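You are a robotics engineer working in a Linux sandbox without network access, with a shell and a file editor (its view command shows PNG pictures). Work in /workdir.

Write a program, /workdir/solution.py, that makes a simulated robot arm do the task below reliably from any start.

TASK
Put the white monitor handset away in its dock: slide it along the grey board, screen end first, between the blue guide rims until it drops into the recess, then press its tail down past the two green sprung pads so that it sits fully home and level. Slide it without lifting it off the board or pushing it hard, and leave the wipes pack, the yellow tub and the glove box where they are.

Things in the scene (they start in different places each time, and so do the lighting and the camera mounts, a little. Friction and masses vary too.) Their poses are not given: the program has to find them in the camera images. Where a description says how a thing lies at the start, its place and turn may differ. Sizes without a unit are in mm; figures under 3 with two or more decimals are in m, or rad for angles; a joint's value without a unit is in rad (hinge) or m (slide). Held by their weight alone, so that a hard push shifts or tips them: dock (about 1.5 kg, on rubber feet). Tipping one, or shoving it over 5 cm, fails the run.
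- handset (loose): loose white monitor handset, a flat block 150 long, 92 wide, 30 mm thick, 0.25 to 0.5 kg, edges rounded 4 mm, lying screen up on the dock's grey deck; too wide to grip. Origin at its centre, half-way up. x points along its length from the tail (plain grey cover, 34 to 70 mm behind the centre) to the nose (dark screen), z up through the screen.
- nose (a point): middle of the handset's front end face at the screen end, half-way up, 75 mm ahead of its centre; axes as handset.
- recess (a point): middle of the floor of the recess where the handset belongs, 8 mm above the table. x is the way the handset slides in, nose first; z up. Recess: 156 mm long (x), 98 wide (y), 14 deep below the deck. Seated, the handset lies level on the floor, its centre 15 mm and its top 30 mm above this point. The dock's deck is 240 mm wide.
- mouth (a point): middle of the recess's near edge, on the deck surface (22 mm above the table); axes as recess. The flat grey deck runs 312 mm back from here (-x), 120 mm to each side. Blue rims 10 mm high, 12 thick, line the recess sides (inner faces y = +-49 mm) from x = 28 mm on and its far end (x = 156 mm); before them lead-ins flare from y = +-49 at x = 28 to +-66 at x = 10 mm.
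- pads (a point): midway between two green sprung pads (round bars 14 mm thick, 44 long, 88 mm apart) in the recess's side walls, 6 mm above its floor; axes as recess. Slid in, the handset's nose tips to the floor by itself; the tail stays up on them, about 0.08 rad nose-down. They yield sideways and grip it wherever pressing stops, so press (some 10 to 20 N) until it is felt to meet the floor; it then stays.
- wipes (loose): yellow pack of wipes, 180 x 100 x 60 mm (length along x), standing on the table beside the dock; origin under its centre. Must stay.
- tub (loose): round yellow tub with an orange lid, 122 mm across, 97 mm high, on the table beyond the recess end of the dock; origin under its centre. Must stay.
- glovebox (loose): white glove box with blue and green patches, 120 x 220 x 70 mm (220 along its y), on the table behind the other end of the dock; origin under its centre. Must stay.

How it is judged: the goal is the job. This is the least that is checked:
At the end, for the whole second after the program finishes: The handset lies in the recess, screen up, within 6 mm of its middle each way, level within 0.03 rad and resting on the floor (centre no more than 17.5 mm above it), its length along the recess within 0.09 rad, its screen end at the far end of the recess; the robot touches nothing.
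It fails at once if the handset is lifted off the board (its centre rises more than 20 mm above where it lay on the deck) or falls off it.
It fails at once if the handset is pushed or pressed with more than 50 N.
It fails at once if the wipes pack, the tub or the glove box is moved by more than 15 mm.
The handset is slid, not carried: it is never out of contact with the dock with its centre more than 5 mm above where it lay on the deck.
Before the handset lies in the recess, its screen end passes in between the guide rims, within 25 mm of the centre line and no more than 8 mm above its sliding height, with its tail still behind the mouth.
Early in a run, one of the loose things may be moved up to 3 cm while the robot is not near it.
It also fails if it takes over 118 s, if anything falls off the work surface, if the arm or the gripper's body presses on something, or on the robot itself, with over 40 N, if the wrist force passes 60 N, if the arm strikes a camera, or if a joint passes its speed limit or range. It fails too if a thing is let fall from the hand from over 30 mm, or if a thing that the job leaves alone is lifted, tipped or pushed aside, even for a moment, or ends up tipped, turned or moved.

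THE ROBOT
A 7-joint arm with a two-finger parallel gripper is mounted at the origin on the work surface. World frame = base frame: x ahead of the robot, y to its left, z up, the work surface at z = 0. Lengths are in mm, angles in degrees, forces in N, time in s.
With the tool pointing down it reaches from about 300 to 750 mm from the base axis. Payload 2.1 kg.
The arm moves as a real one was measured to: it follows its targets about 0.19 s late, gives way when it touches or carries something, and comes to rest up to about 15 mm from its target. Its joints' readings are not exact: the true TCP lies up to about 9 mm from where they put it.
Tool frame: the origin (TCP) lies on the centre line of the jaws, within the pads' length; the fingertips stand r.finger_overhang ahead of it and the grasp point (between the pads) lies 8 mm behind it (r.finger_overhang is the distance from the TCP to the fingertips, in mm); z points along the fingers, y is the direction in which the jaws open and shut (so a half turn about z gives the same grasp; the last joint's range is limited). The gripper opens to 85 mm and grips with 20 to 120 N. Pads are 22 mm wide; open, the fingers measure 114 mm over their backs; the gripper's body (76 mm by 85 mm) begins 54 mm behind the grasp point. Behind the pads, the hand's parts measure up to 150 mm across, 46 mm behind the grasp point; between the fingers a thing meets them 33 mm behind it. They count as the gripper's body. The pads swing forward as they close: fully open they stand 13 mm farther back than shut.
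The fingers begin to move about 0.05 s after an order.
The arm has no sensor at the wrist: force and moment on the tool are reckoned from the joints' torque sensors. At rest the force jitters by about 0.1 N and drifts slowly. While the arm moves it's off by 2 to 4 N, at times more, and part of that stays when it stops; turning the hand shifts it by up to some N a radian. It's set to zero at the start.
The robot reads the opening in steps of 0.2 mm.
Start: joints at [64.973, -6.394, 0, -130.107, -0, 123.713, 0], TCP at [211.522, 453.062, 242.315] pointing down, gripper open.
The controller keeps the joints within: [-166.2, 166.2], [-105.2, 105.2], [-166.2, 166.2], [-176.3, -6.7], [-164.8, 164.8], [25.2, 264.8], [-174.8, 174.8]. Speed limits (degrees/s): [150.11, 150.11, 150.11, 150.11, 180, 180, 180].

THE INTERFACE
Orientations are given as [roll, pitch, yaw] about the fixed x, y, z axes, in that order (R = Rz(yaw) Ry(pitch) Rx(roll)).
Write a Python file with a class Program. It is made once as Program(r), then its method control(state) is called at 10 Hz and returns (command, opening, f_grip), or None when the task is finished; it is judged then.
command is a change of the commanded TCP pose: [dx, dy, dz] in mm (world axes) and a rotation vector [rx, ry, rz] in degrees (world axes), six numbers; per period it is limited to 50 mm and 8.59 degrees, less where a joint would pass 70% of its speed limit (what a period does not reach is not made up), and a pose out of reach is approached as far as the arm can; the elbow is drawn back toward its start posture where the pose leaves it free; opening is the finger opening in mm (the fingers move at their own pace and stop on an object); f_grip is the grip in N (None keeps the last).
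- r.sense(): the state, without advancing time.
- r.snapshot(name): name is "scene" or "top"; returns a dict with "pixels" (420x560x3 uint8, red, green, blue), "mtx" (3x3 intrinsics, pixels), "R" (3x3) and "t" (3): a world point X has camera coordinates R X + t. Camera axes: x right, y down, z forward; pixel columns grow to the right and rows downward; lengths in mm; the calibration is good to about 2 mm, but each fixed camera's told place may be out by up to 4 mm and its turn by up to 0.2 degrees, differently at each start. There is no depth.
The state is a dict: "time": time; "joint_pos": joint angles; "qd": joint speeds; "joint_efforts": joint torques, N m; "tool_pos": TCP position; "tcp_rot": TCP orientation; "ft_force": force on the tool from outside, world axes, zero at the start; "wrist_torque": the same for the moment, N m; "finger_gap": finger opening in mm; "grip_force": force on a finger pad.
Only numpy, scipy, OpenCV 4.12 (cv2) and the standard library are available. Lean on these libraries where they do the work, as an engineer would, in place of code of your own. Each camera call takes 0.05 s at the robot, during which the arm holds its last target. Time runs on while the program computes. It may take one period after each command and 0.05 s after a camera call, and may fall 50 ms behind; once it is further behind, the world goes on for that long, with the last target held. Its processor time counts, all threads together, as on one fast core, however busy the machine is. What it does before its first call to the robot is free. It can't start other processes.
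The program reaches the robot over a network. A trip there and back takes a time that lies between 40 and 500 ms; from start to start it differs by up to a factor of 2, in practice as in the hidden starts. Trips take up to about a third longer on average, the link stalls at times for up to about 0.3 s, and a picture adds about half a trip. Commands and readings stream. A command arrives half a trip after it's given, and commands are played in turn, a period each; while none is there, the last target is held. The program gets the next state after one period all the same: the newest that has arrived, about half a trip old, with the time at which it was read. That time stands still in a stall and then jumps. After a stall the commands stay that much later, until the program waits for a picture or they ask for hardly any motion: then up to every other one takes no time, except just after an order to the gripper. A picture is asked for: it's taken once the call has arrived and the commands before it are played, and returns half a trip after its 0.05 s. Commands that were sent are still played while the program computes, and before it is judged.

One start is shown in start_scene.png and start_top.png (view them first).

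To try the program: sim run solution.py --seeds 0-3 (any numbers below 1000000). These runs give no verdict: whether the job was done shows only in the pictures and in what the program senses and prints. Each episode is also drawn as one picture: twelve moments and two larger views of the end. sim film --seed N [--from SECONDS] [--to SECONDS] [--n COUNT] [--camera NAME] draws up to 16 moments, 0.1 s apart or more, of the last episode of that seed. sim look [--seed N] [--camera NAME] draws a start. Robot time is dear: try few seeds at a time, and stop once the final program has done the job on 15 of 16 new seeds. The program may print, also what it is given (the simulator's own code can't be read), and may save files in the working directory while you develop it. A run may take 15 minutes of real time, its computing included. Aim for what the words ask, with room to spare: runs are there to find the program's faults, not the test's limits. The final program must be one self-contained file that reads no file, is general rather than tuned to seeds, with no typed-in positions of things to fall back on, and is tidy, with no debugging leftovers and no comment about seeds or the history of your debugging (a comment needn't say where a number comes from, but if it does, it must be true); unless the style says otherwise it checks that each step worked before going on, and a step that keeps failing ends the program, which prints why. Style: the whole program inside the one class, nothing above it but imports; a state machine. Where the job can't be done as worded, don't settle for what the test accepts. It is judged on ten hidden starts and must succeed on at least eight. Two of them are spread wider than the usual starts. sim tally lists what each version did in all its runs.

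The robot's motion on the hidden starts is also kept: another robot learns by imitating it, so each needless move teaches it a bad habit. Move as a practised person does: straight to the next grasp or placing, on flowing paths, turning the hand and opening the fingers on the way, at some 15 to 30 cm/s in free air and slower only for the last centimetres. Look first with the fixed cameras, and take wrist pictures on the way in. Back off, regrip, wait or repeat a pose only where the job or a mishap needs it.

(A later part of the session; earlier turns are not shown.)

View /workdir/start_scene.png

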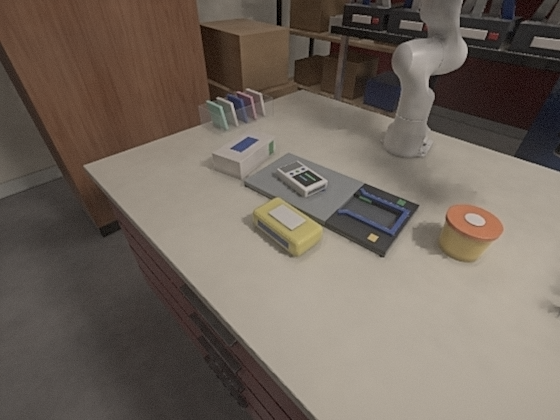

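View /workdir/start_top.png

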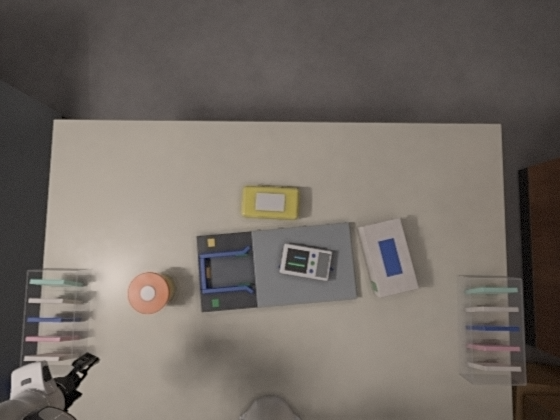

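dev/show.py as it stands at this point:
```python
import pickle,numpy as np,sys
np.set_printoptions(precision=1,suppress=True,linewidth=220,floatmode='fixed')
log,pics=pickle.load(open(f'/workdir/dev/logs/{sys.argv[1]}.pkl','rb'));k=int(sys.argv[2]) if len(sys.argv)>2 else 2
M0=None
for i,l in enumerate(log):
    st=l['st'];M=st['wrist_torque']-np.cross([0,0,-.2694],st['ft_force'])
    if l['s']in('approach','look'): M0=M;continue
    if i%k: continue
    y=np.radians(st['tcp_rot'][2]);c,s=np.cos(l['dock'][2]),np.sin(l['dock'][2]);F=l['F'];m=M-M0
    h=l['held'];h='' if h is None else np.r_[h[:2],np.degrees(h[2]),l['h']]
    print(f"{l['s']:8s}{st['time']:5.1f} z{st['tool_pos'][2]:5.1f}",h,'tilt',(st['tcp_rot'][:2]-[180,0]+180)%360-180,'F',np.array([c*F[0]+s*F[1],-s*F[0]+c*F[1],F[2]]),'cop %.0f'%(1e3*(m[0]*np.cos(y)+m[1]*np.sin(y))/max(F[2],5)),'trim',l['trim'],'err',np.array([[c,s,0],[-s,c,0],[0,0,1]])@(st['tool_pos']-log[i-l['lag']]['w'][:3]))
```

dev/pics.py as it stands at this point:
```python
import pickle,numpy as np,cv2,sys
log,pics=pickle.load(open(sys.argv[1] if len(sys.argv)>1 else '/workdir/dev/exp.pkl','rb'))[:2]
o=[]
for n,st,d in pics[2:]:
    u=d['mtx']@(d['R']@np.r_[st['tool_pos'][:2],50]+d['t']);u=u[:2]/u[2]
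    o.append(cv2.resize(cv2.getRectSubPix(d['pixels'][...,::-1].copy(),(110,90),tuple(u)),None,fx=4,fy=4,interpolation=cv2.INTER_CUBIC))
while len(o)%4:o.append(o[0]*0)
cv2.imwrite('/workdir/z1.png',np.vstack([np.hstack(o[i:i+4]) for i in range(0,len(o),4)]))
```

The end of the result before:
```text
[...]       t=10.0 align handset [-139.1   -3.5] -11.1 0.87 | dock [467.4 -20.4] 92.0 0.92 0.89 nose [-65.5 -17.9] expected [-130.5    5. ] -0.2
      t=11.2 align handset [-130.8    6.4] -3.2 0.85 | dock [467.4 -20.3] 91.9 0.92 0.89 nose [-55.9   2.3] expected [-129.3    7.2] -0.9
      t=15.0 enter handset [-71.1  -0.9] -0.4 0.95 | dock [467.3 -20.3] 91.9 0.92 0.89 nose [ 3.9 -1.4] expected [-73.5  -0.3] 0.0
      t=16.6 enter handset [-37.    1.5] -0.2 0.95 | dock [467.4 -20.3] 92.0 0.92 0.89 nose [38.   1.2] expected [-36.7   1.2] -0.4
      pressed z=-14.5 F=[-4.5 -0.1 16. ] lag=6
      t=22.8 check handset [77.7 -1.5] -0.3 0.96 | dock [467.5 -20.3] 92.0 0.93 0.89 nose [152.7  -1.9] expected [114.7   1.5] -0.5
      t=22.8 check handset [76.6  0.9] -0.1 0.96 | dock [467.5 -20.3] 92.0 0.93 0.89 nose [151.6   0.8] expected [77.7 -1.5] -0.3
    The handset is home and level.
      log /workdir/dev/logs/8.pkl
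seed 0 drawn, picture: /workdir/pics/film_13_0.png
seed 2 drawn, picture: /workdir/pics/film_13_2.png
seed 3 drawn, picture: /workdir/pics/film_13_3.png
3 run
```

```bash
cd /workdir/dev; python3 show.py 8 2 | sed -n 4,40p; python3 show.py 7 2 | sed -n 4,70p; python3 pics.py logs/8.pkl
```

View /workdir/z1.png

```text
touch     4.9 z 73.2 [-187.3   -9.5  -13.5   14.2] tilt [ 0.1 -0.6] F [-0.2  0.7 -0.8] cop 0 trim [0.0 0.0 0.0 0.0 0.0 0.0] err [ 3.3 -0.5 -6.7]
touch     5.1 z 69.4 [-187.1  -10.3  -13.5   10.4] tilt [-0.1 -0.9] F [-0.3 -0.7 -0.6] cop 63 trim [0.0 0.0 0.0 0.0 0.0 0.0] err [ 3.4 -0.8 -2.3]
touch     5.3 z 61.5 [-187.5   -9.8  -13.4    2.5] tilt [-0.0 -1.0] F [-0.1 -0.8  0.0] cop 62 trim [0.0 0.0 0.0 0.0 0.0 0.0] err [ 2.9 -0.3 -1.8]
touch     5.5 z 59.5 [-187.7  -10.0  -13.0    0.5] tilt [-0.0 -0.9] F [ 2.1  3.3 11.4] cop 17 trim [0.0 0.0 0.0 0.0 0.0 0.0] err [ 2.6 -0.8  0.5]
align     5.7 z 59.3 [-189.0   -3.6  -13.7   -0.1] tilt [ 0.1 -0.9] F [ 1.8  3.2 14.9] cop 8 trim [-0.1 -0.2  1.1 -0.0 -0.0 -0.0] err [ 2.7 -0.8  0.3]
align     5.9 z 59.1 [-188.9   -3.6  -13.7   -0.3] tilt [ 0.2 -0.9] F [ 2.3  4.2 18.4] cop -0 trim [-0.2 -0.7  3.1 -0.0 -0.0 -0.0] err [ 2.8 -0.8  0.1]
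align     6.1 z 59.1 [-188.6   -3.4  -13.4   -0.3] tilt [ 0.2 -0.6] F [-0.8  4.8 16.6] cop -8 trim [-0.3 -0.9  3.9 -0.0 -0.1 -0.1] err [ 3.0 -1.0  0.1]
align     6.3 z 59.1 [-186.2   -3.6  -11.9   -0.3] tilt [-0.2  0.3] F [-5.5  0.7 13.2] cop 47 trim [-0.4 -0.9  3.5 -0.0 -0.1 -0.2] err [ 0.7 -1.3 -0.3]
align     6.5 z 59.0 [-175.8   -3.7   -9.6   -0.4] tilt [-0.2  0.6] F [-5.4  0.7 12.1] cop 39 trim [-0.8 -0.9  2.9 -0.0  0.1 -0.2] err [ 2.2 -3.2 -0.4]
align     6.7 z 59.0 [-162.7   -3.4   -7.4   -0.4] tilt [-0.2  0.6] F [-4.9 -0.1 12.4] cop 45 trim [-1.6 -1.0  2.3 -0.0  0.2 -0.2] err [ 4.5 -4.7 -0.4]
align     6.9 z 58.9 [-152.2   -2.1   -5.1   -0.5] tilt [-0.2  0.5] F [-5.2  0.1 12.1] cop 39 trim [-2.5 -1.0  1.5 -0.0  0.3 -0.2] err [ 4.3 -5.2 -0.5]
align     7.6 z 58.8 [-141.4   -5.1  -10.5   -0.6] tilt [-0.2  0.5] F [-5.3 -0.9 11.7] cop 41 trim [-7.8 -4.8  0.8 -0.0  0.4  0.0] err [14.4 -4.9 -0.6]
align     7.8 z 58.8 [-141.3   -5.1  -10.4   -0.6] tilt [-0.2  0.5] F [-5.3 -1.1 11.6] cop 42 trim [-7.8 -4.8  0.0 -0.0  0.5 -0.0] err [ 5.6 -5.0 -0.6]
align     8.0 z 58.8 [-141.2   -4.8  -10.2   -0.6] tilt [-0.3  0.4] F [-4.3 -2.6 12.6] cop 39 trim [-7.8 -4.9 -0.7 -0.0  0.6 -0.0] err [ 3.8 -4.9 -0.6]
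align     8.2 z 58.8 [-139.5   -3.2   -7.8   -0.6] tilt [-0.3  0.4] F [-4.1 -3.6 11.7] cop 44 trim [-7.8 -4.9 -1.4 -0.1  0.7 -0.1] err [ 0.9  0.1 -0.6]
align     8.8 z 58.8 [-139.4   -4.4  -10.6   -0.6] tilt [-0.4  0.6] F [-3.2 -4.6 12.4] cop 44 trim [-10.6  -2.4  -2.0  -0.1   0.8   0.3] err [ 2.3 -0.2 -0.6]
align     9.0 z 58.8 [-139.4   -4.3  -10.5   -0.6] tilt [-0.4  0.6] F [-3.0 -4.4 12.7] cop 46 trim [-10.6  -2.5  -2.6  -0.1   0.9   0.3] err [-1.5 -2.2 -0.6]
align     9.2 z 58.8 [-139.2   -4.2  -10.3   -0.6] tilt [-0.4  0.6] F [-3.0 -4.4 13.4] cop 39 trim [-10.6  -2.5  -3.1  -0.2   1.1   0.2] err [-2.3 -2.6 -0.6]
align     9.4 z 58.7 [-137.7   -2.8   -8.3   -0.7] tilt [-0.3  0.6] F [-4.1 -4.3 13.6] cop 37 trim [-10.6  -2.5  -3.5  -0.2   1.1   0.2] err [ 0.9  0.1 -0.7]
align    10.1 z 58.6 [-138.7   -3.1  -10.9   -0.8] tilt [0.0 0.7] F [-3.3 -4.1 14.6] cop 35 trim [-11.5  -1.6  -3.5  -0.2   1.3   0.3] err [ 4.0  2.1 -0.8]
align    10.3 z 58.6 [-138.5   -2.8  -10.9   -0.8] tilt [0.1 0.6] F [-3.9 -4.2 14.5] cop 31 trim [-11.4  -1.7  -3.6  -0.3   1.3   0.3] err [ 0.5  0.4 -0.8]
align    10.5 z 58.6 [-138.3   -2.6  -10.8   -0.8] tilt [0.1 0.6] F [-3.2 -2.9 15.5] cop 18 trim [-11.2  -1.8  -3.6  -0.3   1.4   0.3] err [-0.3  0.0 -0.8]
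align    10.7 z 58.6 [-135.9    0.3   -8.6   -0.8] tilt [0.2 0.6] F [-3.6 -3.1 14.1] cop 8 trim [-11.0  -1.9  -3.7  -0.3   1.4   0.3] err [ 2.0  2.5 -0.8]
enter    11.3 z 58.6 [-76.5  60.6  31.3  -0.8] tilt [0.3 0.5] F [-3.7 -2.9 14.0] cop -9 trim [0.0 0.0 0.0 0.0 0.0 0.0] err [ 4.4  4.8 -0.8]
enter    11.5 z 58.6 [-76.5  60.8  31.4  -0.8] tilt [0.3 0.5] F [-3.6 -2.7 13.8] cop -12 trim [0.0 0.0 0.0 0.0 0.0 0.0] err [ 1.1  2.7 -0.8]
enter    11.7 z 58.9 [-76.8  60.6  31.7  -0.5] tilt [0.2 0.5] F [-1.8 -0.1  4.0] cop -0 trim [0.0 0.0 0.0 0.0 0.0 0.0] err [ 0.2  1.6 -0.5]
enter    11.9 z 59.1 [-77.1  61.0  32.0  -0.3] tilt [0.2 0.5] F [-0.2  0.7 -1.3] cop 6 trim [0.0 0.0 0.0 0.0 0.0 0.0] err [0.1 0.3 0.3]
enter    12.1 z 62.1 [-78.4  61.4  31.6   2.7] tilt [0.3 0.3] F [ 0.1  0.3 -2.5] cop 26 trim [0.0 0.0 0.0 0.0 0.0 0.0] err [-1.4  0.4  2.7]
enter    12.3 z 75.9 [-85.8  53.5  27.2  16.5] tilt [ 0.4 -0.1] F [ 0.8 -0.1 -1.3] cop 55 trim [0.0 0.0 0.0 0.0 0.0 0.0] err [-5.8 -1.3  2.2]
enter    12.5 z 86.3 [-100.4   43.0   20.3   26.9] tilt [0.2 0.0] F [ 0.3  1.1 -2.0] cop 2 trim [0.0 0.0 0.0 0.0 0.0 0.0] err [-7.7 -1.7  3.5]
enter    12.7 z 87.6 [-115.1   33.6   13.1   28.2] tilt [0.1 0.0] F [-0.2  0.4 -1.1] cop 17 trim [0.0 0.0 0.0 0.0 0.0 0.0] err [-7.2  0.0  3.1]
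enter    12.9 z 80.4 [-128.9   24.8    6.2   21.0] tilt [ 0.3 -0.3] F [ 0.3  0.4 -1.5] cop 22 trim [0.0 0.0 0.0 0.0 0.0 0.0] err [-4.7  2.1 -0.4]
enter    13.1 z 67.6 [-142.2   16.1    0.4    8.2] tilt [ 0.2 -0.3] F [-0.4  0.2 -0.5] cop 23 trim [0.0 0.0 0.0 0.0 0.0 0.0] err [-1.9  2.7 -3.3]
enter    13.3 z 50.0 [-149.5   12.2   -2.3   -9.4] tilt [ 0.3 -0.3] F [-0.3  1.0 -1.7] cop -8 trim [0.0 0.0 0.0 0.0 0.0 0.0] err [ 1.3  3.3 -2.1]
enter    13.5 z 40.6 [-150.7   11.4   -2.9  -18.8] tilt [ 0.6 -0.2] F [-0.2  0.1 -1.0] cop 29 trim [0.0 0.0 0.0 0.0 0.0 0.0] err [ 1.0  3.5 -2.8]
enter    13.7 z 40.7 [-146.7    7.7   -3.1  -18.7] tilt [ 0.2 -0.2] F [-0.5 -0.6 -0.7] cop 56 trim [ 0.0 -0.0  0.2 -0.0 -0.0 -0.0] err [ 2.7  0.2 -2.7]
enter    13.9 z 40.9 [-132.8    5.2   -3.1  -18.5] tilt [ 0.0 -0.3] F [-0.7 -0.5 -1.8] cop 56 trim [-0.2  0.0  0.6 -0.1 -0.0 -0.0] err [ 5.9 -1.8 -2.5]
touch     4.3 z 74.3 [-148.6   12.4  -18.0   15.3] tilt [ 0.2 -0.8] F [ 0.2 -0.8  0.5] cop 53 trim [0.0 0.0 0.0 0.0 0.0 0.0] err [ 2.3  1.6 -2.0]
touch     4.5 z 67.8 [-148.7   12.0  -18.1    8.8] tilt [ 0.2 -1.0] F [0.4 0.6 1.7] cop -54 trim [0.0 0.0 0.0 0.0 0.0 0.0] err [2.1 1.3 0.2]
touch     4.7 z 59.6 [-149.1   12.0  -17.9    0.6] tilt [ 0.2 -1.0] F [ 0.5  3.4 12.4] cop -11 trim [0.0 0.0 0.0 0.0 0.0 0.0] err [1.6 1.2 0.6]
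touch     4.9 z 59.6 [-149.0   11.9  -17.8    0.6] tilt [ 0.3 -0.9] F [ 0.4  3.1 12.0] cop -5 trim [0.0 0.0 0.0 0.0 0.0 0.0] err [1.7 1.0 0.6]
align     5.1 z 59.4 [-156.1   16.4  -18.3   -0.1] tilt [ 0.3 -0.9] F [ 0.4  4.1 15.9] cop -7 trim [ 0.1 -0.2  1.1 -0.0 -0.0 -0.0] err [1.7 1.0 0.4]
align     5.3 z 59.2 [-156.0   16.4  -18.2   -0.2] tilt [ 0.3 -0.8] F [-0.3  5.5 19.0] cop -13 trim [ 0.2 -0.6  3.2 -0.0 -0.1 -0.1] err [1.8 1.0 0.2]
align     5.5 z 59.4 [-155.6   16.8  -17.3   -0.1] tilt [ 0.1 -0.2] F [-2.8  3.6 11.6] cop -43 trim [ 0.2 -0.6  3.2 -0.1 -0.3 -0.1] err [ 0.2 -0.2 -0.1]
align     5.7 z 59.2 [-151.8   13.2  -15.2   -0.2] tilt [-0.2  0.2] F [-4.0  2.9 10.5] cop -22 trim [ 0.1 -0.5  1.9 -0.2 -0.4 -0.1] err [ 1.4 -2.7 -0.2]
align     5.9 z 59.0 [-145.2    8.6  -11.1   -0.4] tilt [-0.5  0.3] F [-2.6  2.8 10.7] cop -23 trim [-0.3 -0.5  0.6 -0.2 -0.6  0.1] err [ 2.8 -5.2 -0.4]
align     6.1 z 59.0 [-139.5    6.2   -6.7   -0.5] tilt [-0.6  0.3] F [-3.5  2.2 11.4] cop 10 trim [-0.9 -0.5 -0.7 -0.2 -0.5  0.4] err [ 3.1 -5.6 -0.5]
enter     6.7 z 58.8 [-88.7   7.3   0.3  -0.6] tilt [-0.5  0.2] F [-2.9  3.8 13.2] cop -6 trim [0.0 0.0 0.0 0.0 0.0 0.0] err [ 5.3 -6.6 -0.6]
enter     6.9 z 58.9 [-88.6   7.3   0.4  -0.6] tilt [-0.5  0.2] F [-2.7  2.2 10.2] cop 6 trim [0.0 0.0 0.0 0.0 0.0 0.0] err [ 3.1 -4.5 -0.6]
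enter     7.1 z 59.3 [-88.7   7.0   0.4  -0.1] tilt [-0.1  0.1] F [-1.6  1.5  1.0] cop -64 trim [0.0 0.0 0.0 0.0 0.0 0.0] err [ 2.0 -3.3  0.1]
enter     7.3 z 60.6 [-86.9   6.3   0.5   1.1] tilt [0.0 0.0] F [-0.1  1.8 -0.2] cop -107 trim [0.0 0.0 0.0 0.0 0.0 0.0] err [ 2.0 -1.3  1.7]
enter     7.5 z 66.3 [-88.9   4.0   0.3   6.8] tilt [ 0.1 -0.1] F [ 1.7  1.4 -2.2] cop -61 trim [0.0 0.0 0.0 0.0 0.0 0.0] err [ 0.8 -3.2  0.7]
enter     7.7 z 81.3 [-106.3    0.7   -0.8   21.9] tilt [-0.1 -0.2] F [ 0.7  0.5 -0.3] cop -14 trim [0.0 0.0 0.0 0.0 0.0 0.0] err [-1.6 -4.5 -0.7]
enter     7.9 z 84.7 [-132.3   -1.0   -1.6   25.3] tilt [-0.3 -0.3] F [ 0.4  0.2 -0.5] cop 10 trim [0.0 0.0 0.0 0.0 0.0 0.0] err [-4.0 -4.0  1.3]
enter     8.1 z 72.6 [-153.8    1.0   -2.3   13.2] tilt [ 0.1 -0.1] F [0.7 0.6 1.3] cop -49 trim [0.0 0.0 0.0 0.0 0.0 0.0] err [-5.5 -0.4  1.7]
enter     8.3 z 51.9 [-160.9    1.7   -2.4   -7.6] tilt [ 0.2 -0.0] F [-0.0  0.2 -0.1] cop -22 trim [0.0 0.0 0.0 0.0 0.0 0.0] err [-4.1  0.8  2.1]
enter     8.5 z 40.6 [-158.9    2.6   -2.3  -18.9] tilt [ 0.3 -0.1] F [-0.0 -1.1 -0.8] cop 75 trim [0.0 0.0 0.0 0.0 0.0 0.0] err [-1.8  1.5 -2.9]
enter     8.7 z 40.4 [-152.2    1.6   -1.9  -19.0] tilt [ 0.0 -0.3] F [-0.5  0.1 -0.4] cop 4 trim [ 0.0  0.0  0.3 -0.0  0.0 -0.0] err [ 2.6  0.1 -3.0]
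enter     8.9 z 40.5 [-141.2    0.4   -2.0  -19.0] tilt [-0.0 -0.4] F [-0.4 -0.9 -0.4] cop 48 trim [-0.1 -0.0  0.9 -0.1  0.0 -0.0] err [ 2.9 -0.7 -3.0]
enter     9.1 z 40.6 [-126.7   -0.0   -1.7  -18.9] tilt [-0.1 -0.3] F [-0.4  0.2 -1.4] cop -3 trim [-0.2 -0.1  1.5 -0.2  0.0 -0.0] err [ 4.4 -0.9 -2.9]
enter     9.3 z 40.8 [-112.9    0.2   -1.3  -18.6] tilt [-0.1 -0.2] F [-1.4 -0.4 -1.5] cop 37 trim [-0.3 -0.1  2.0 -0.2  0.1  0.0] err [ 5.3 -0.5 -2.6]
enter     9.5 z 41.0 [-100.2    0.7   -0.9  -18.4] tilt [-0.1 -0.2] F [-1.3  0.7 -0.7] cop -43 trim [-0.2 -0.0  2.5 -0.3  0.1  0.0] err [ 5.0  0.3 -2.4]
enter     9.7 z 41.8 [-67.2  -1.3  -0.0 -17.7] tilt [-0.2 -0.2] F [-1.0  0.4 -1.7] cop -27 trim [-2.6 -3.7  2.9 -0.3  0.1 -0.1] err [ 4.2  0.3 -1.7]
enter    10.2 z 45.4 [-66.9  -1.4  -0.0 -14.1] tilt [-0.4 -0.2] F [-0.9  0.1 -1.7] cop 18 trim [-2.6 -3.7  2.5 -0.3  0.2 -0.1] err [ 7.7 -2.3  1.9]
enter    10.4 z 45.4 [-66.9  -1.4  -0.0 -14.1] tilt [-0.4 -0.2] F [-0.9  0.2 -1.7] cop 18 trim [-2.7 -3.7  2.2 -0.3  0.3 -0.1] err [ 4.1 -2.1  1.9]
enter    10.6 z 45.4 [-66.1  -1.5  -0.1 -14.1] tilt [-0.4 -0.1] F [-1.8 -0.3 -1.4] cop 39 trim [-2.7 -3.8  1.8 -0.3  0.4 -0.1] err [-0.5 -0.3  1.9]
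enter    10.8 z 45.4 [-59.3  -1.1  -0.1 -14.1] tilt [-0.4 -0.1] F [-2.3  0.3 -0.7] cop -14 trim [-2.8 -3.7  1.4 -0.3  0.5 -0.1] err [-1.1 -0.7  1.9]
enter    11.0 z 45.4 [-49.3  -0.2  -0.1 -14.0] tilt [-0.4 -0.1] F [-2.2 -0.1 -0.5] cop -1 trim [-2.9 -3.7  1.0 -0.3  0.6 -0.1] err [-0.0 -0.2  2.0]
insert   11.6 z 45.5 [-34.8   1.3   0.1 -13.9] tilt [ 0.2 -0.0] F [-1.5  0.6  0.1] cop -38 trim [-2.2 -3.1  0.6 -0.4  0.6 -0.1] err [3.7 0.5 2.1]
insert   11.7 z 45.5 [-34.8   1.3   0.1 -13.9] tilt [ 0.2 -0.0] F [-1.5  0.5 -0.0] cop -26 trim [-2.2 -3.1  0.2 -0.4  0.5 -0.1] err [-0.6  0.5  2.1]
insert   11.9 z 45.5 [-34.4   1.4   0.0 -13.9] tilt [ 0.3 -0.0] F [-1.9  0.0  0.3] cop -16 trim [-2.2 -3.1 -0.2 -0.4  0.5 -0.1] err [0.2 0.1 2.1]
insert   12.1 z 45.7 [-27.6   1.4  -0.0 -13.8] tilt [0.6 0.0] F [-1.0  0.4 -1.2] cop -17 trim [-2.1 -3.1 -0.7 -0.4  0.4 -0.1] err [-0.1  0.5  2.2]
insert   12.3 z 45.6 [-12.0   1.2   0.0 -13.8] tilt [ 0.6 -0.0] F [-1.1 -0.6 -0.1] cop 36 trim [-2.1 -3.2 -1.1 -0.4  0.3 -0.1] err [1.8 0.6 2.2]
insert   12.6 z 45.7 [  2.4   0.9   0.0 -13.7] tilt [ 0.5 -0.0] F [-1.5  0.1 -0.0] cop 4 trim [-2.0 -3.1 -1.6 -0.4  0.2 -0.1] err [2.3 0.7 2.3]
insert   12.8 z 46.3 [ 15.7   0.4   0.0 -13.1] tilt [0.3 0.0] F [-0.9  0.1  0.3] cop 5 trim [-1.9 -3.1 -2.1 -0.5  0.1 -0.1] err [1.5 0.4 2.9]
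insert   12.9 z 45.6 [ 29.7   0.3  -0.0 -13.9] tilt [ 0.2 -0.0] F [-1.1 -1.0 -0.3] cop 40 trim [-1.9 -3.1 -2.6 -0.5  0.1 -0.1] err [1.6 0.4 2.1]
insert   13.2 z 44.3 [ 43.5  -0.1  -0.1 -15.2] tilt [0.1 0.0] F [-1.9  0.0 -0.1] cop -36 trim [-1.9 -3.1 -2.9 -0.5  0.0 -0.1] err [1.3 0.0 0.8]
insert   13.3 z 42.7 [ 57.9   0.4  -0.1 -16.7] tilt [ 0.1 -0.0] F [-1.5 -0.9 -1.3] cop 31 trim [-1.9 -3.1 -2.8 -0.5  0.0 -0.0] err [ 1.7  0.5 -0.7]
insert   13.5 z 42.2 [ 71.2   0.8  -0.0 -17.2] tilt [ 0.1 -0.0] F [-0.3  0.8 -0.7] cop -58 trim [-1.9 -3.1 -2.8 -0.5  0.0 -0.0] err [ 1.3  0.8 -1.2]
press    13.8 z 42.2 [ 77.7   1.1   0.0 -17.2] tilt [0.1 0.0] F [-0.4 -0.8 -1.8] cop 61 trim [-1.9 -3.1 -2.8 -0.5  0.0 -0.0] err [ 0.9  1.0 -1.2]
press    13.9 z 42.2 [ 77.7   1.0   0.0 -17.3] tilt [0.1 0.0] F [-0.6 -1.1 -1.8] cop 88 trim [-1.9 -3.1 -2.8 -0.5  0.0 -0.0] err [ 0.7  1.0 -1.3]
press    14.2 z 42.9 [ 77.4   0.6   0.0 -16.6] tilt [ 0.1 -0.0] F [ 0.7 -1.3 -1.8] cop 98 trim [-1.9 -3.1 -2.8 -0.5  0.0 -0.0] err [ 0.7  0.6 -1.3]
press    14.3 z 56.6 [75.3 -2.0 -0.2 -2.8] tilt [-0.2 -0.1] F [ 0.2 -0.1 -2.1] cop 19 trim [-1.9 -3.1 -2.8 -0.5  0.0 -0.0] err [ 2.8 -1.7 -4.2]
press    14.5 z 78.9 [81.1 -1.4 -0.1 19.4] tilt [-0.2 -0.0] F [-0.7  0.8 -0.2] cop -34 trim [-1.9 -3.1 -2.8 -0.5  0.0 -0.0] err [-0.4 -1.6 -2.8]
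press    14.7 z 83.1 [104.5   1.4  -0.1  23.7] tilt [-0.2 -0.1] F [0.7 0.1 0.2] cop 3 trim [-1.9 -3.1 -2.8 -0.5  0.0 -0.0] err [-0.1  0.6  1.2]
press    14.9 z 64.9 [117.9   6.8   0.0   5.4] tilt [0.4 0.1] F [ 1.2 -0.1 -0.5] cop 9 trim [-1.9 -3.1 -2.8 -0.5  0.0 -0.0] err [0.3 5.6 0.3]
press    15.2 z 53.4 [118.2   6.5  -0.0  -6.0] tilt [0.4 0.1] F [-0.1  2.0  3.1] cop -76 trim [-1.9 -3.1 -2.8 -0.5  0.0 -0.0] err [ 0.1  5.4 -6.0]
press    15.3 z 52.5 [118.0   6.6  -0.0  -7.0] tilt [0.5 0.2] F [0.1 1.5 4.1] cop -62 trim [-1.9 -3.1 -2.8 -0.5  0.0 -0.0] err [-0.0  5.5 -4.6]
press    15.6 z 46.7 [117.3   6.7  -0.1 -12.8] tilt [0.5 0.2] F [0.3 0.5 3.6] cop -85 trim [-1.9 -3.1 -2.8 -0.5  0.0 -0.0] err [-0.7  5.7 -8.1]
press    15.8 z 45.1 [117.3   6.4  -0.1 -14.3] tilt [0.5 0.2] F [-0.4  4.0 11.1] cop -43 trim [-1.9 -3.1 -2.8 -0.5  0.0 -0.0] err [-0.8  5.5 -7.3]
press    15.9 z 44.9 [117.3   6.5  -0.1 -14.5] tilt [0.5 0.2] F [-0.6  4.7 15.4] cop -41 trim [-1.9 -3.1 -2.8 -0.5  0.0 -0.0] err [-0.8  5.6 -5.2]
check    16.1 z 44.7 [117.2   6.6  -0.1 -14.7] tilt [0.5 0.2] F [-0.9  5.9 20.2] cop -37 trim [0.0 0.0 0.0 0.0 0.0 0.0] err [-0.8  5.6 -3.0]
check    16.3 z 44.7 [117.2   6.5  -0.1 -14.7] tilt [0.5 0.2] F [-1.3  6.9 21.6] cop -34 trim [0.0 0.0 0.0 0.0 0.0 0.0] err [-0.8  5.6 -0.7]
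check    16.6 z 45.4 [117.3   6.3  -0.1 -14.1] tilt [0.4 0.2] F [-0.1  3.0  5.8] cop -30 trim [0.0 0.0 0.0 0.0 0.0 0.0] err [-0.4  3.5  0.1]
check    16.8 z 45.7 [117.6   6.4  -0.1 -13.7] tilt [0.1 0.0] F [ 0.1  0.5 -0.8] cop -23 trim [0.0 0.0 0.0 0.0 0.0 0.0] err [ 0.3 -0.2  0.9]
check    16.9 z 57.1 [118.3   4.4  -0.1  -2.3] tilt [-0.3 -0.1] F [-0.2 -0.2 -2.2] cop 31 trim [0.0 0.0 0.0 0.0 0.0 0.0] err [ 1.0 -2.2  2.1]
```

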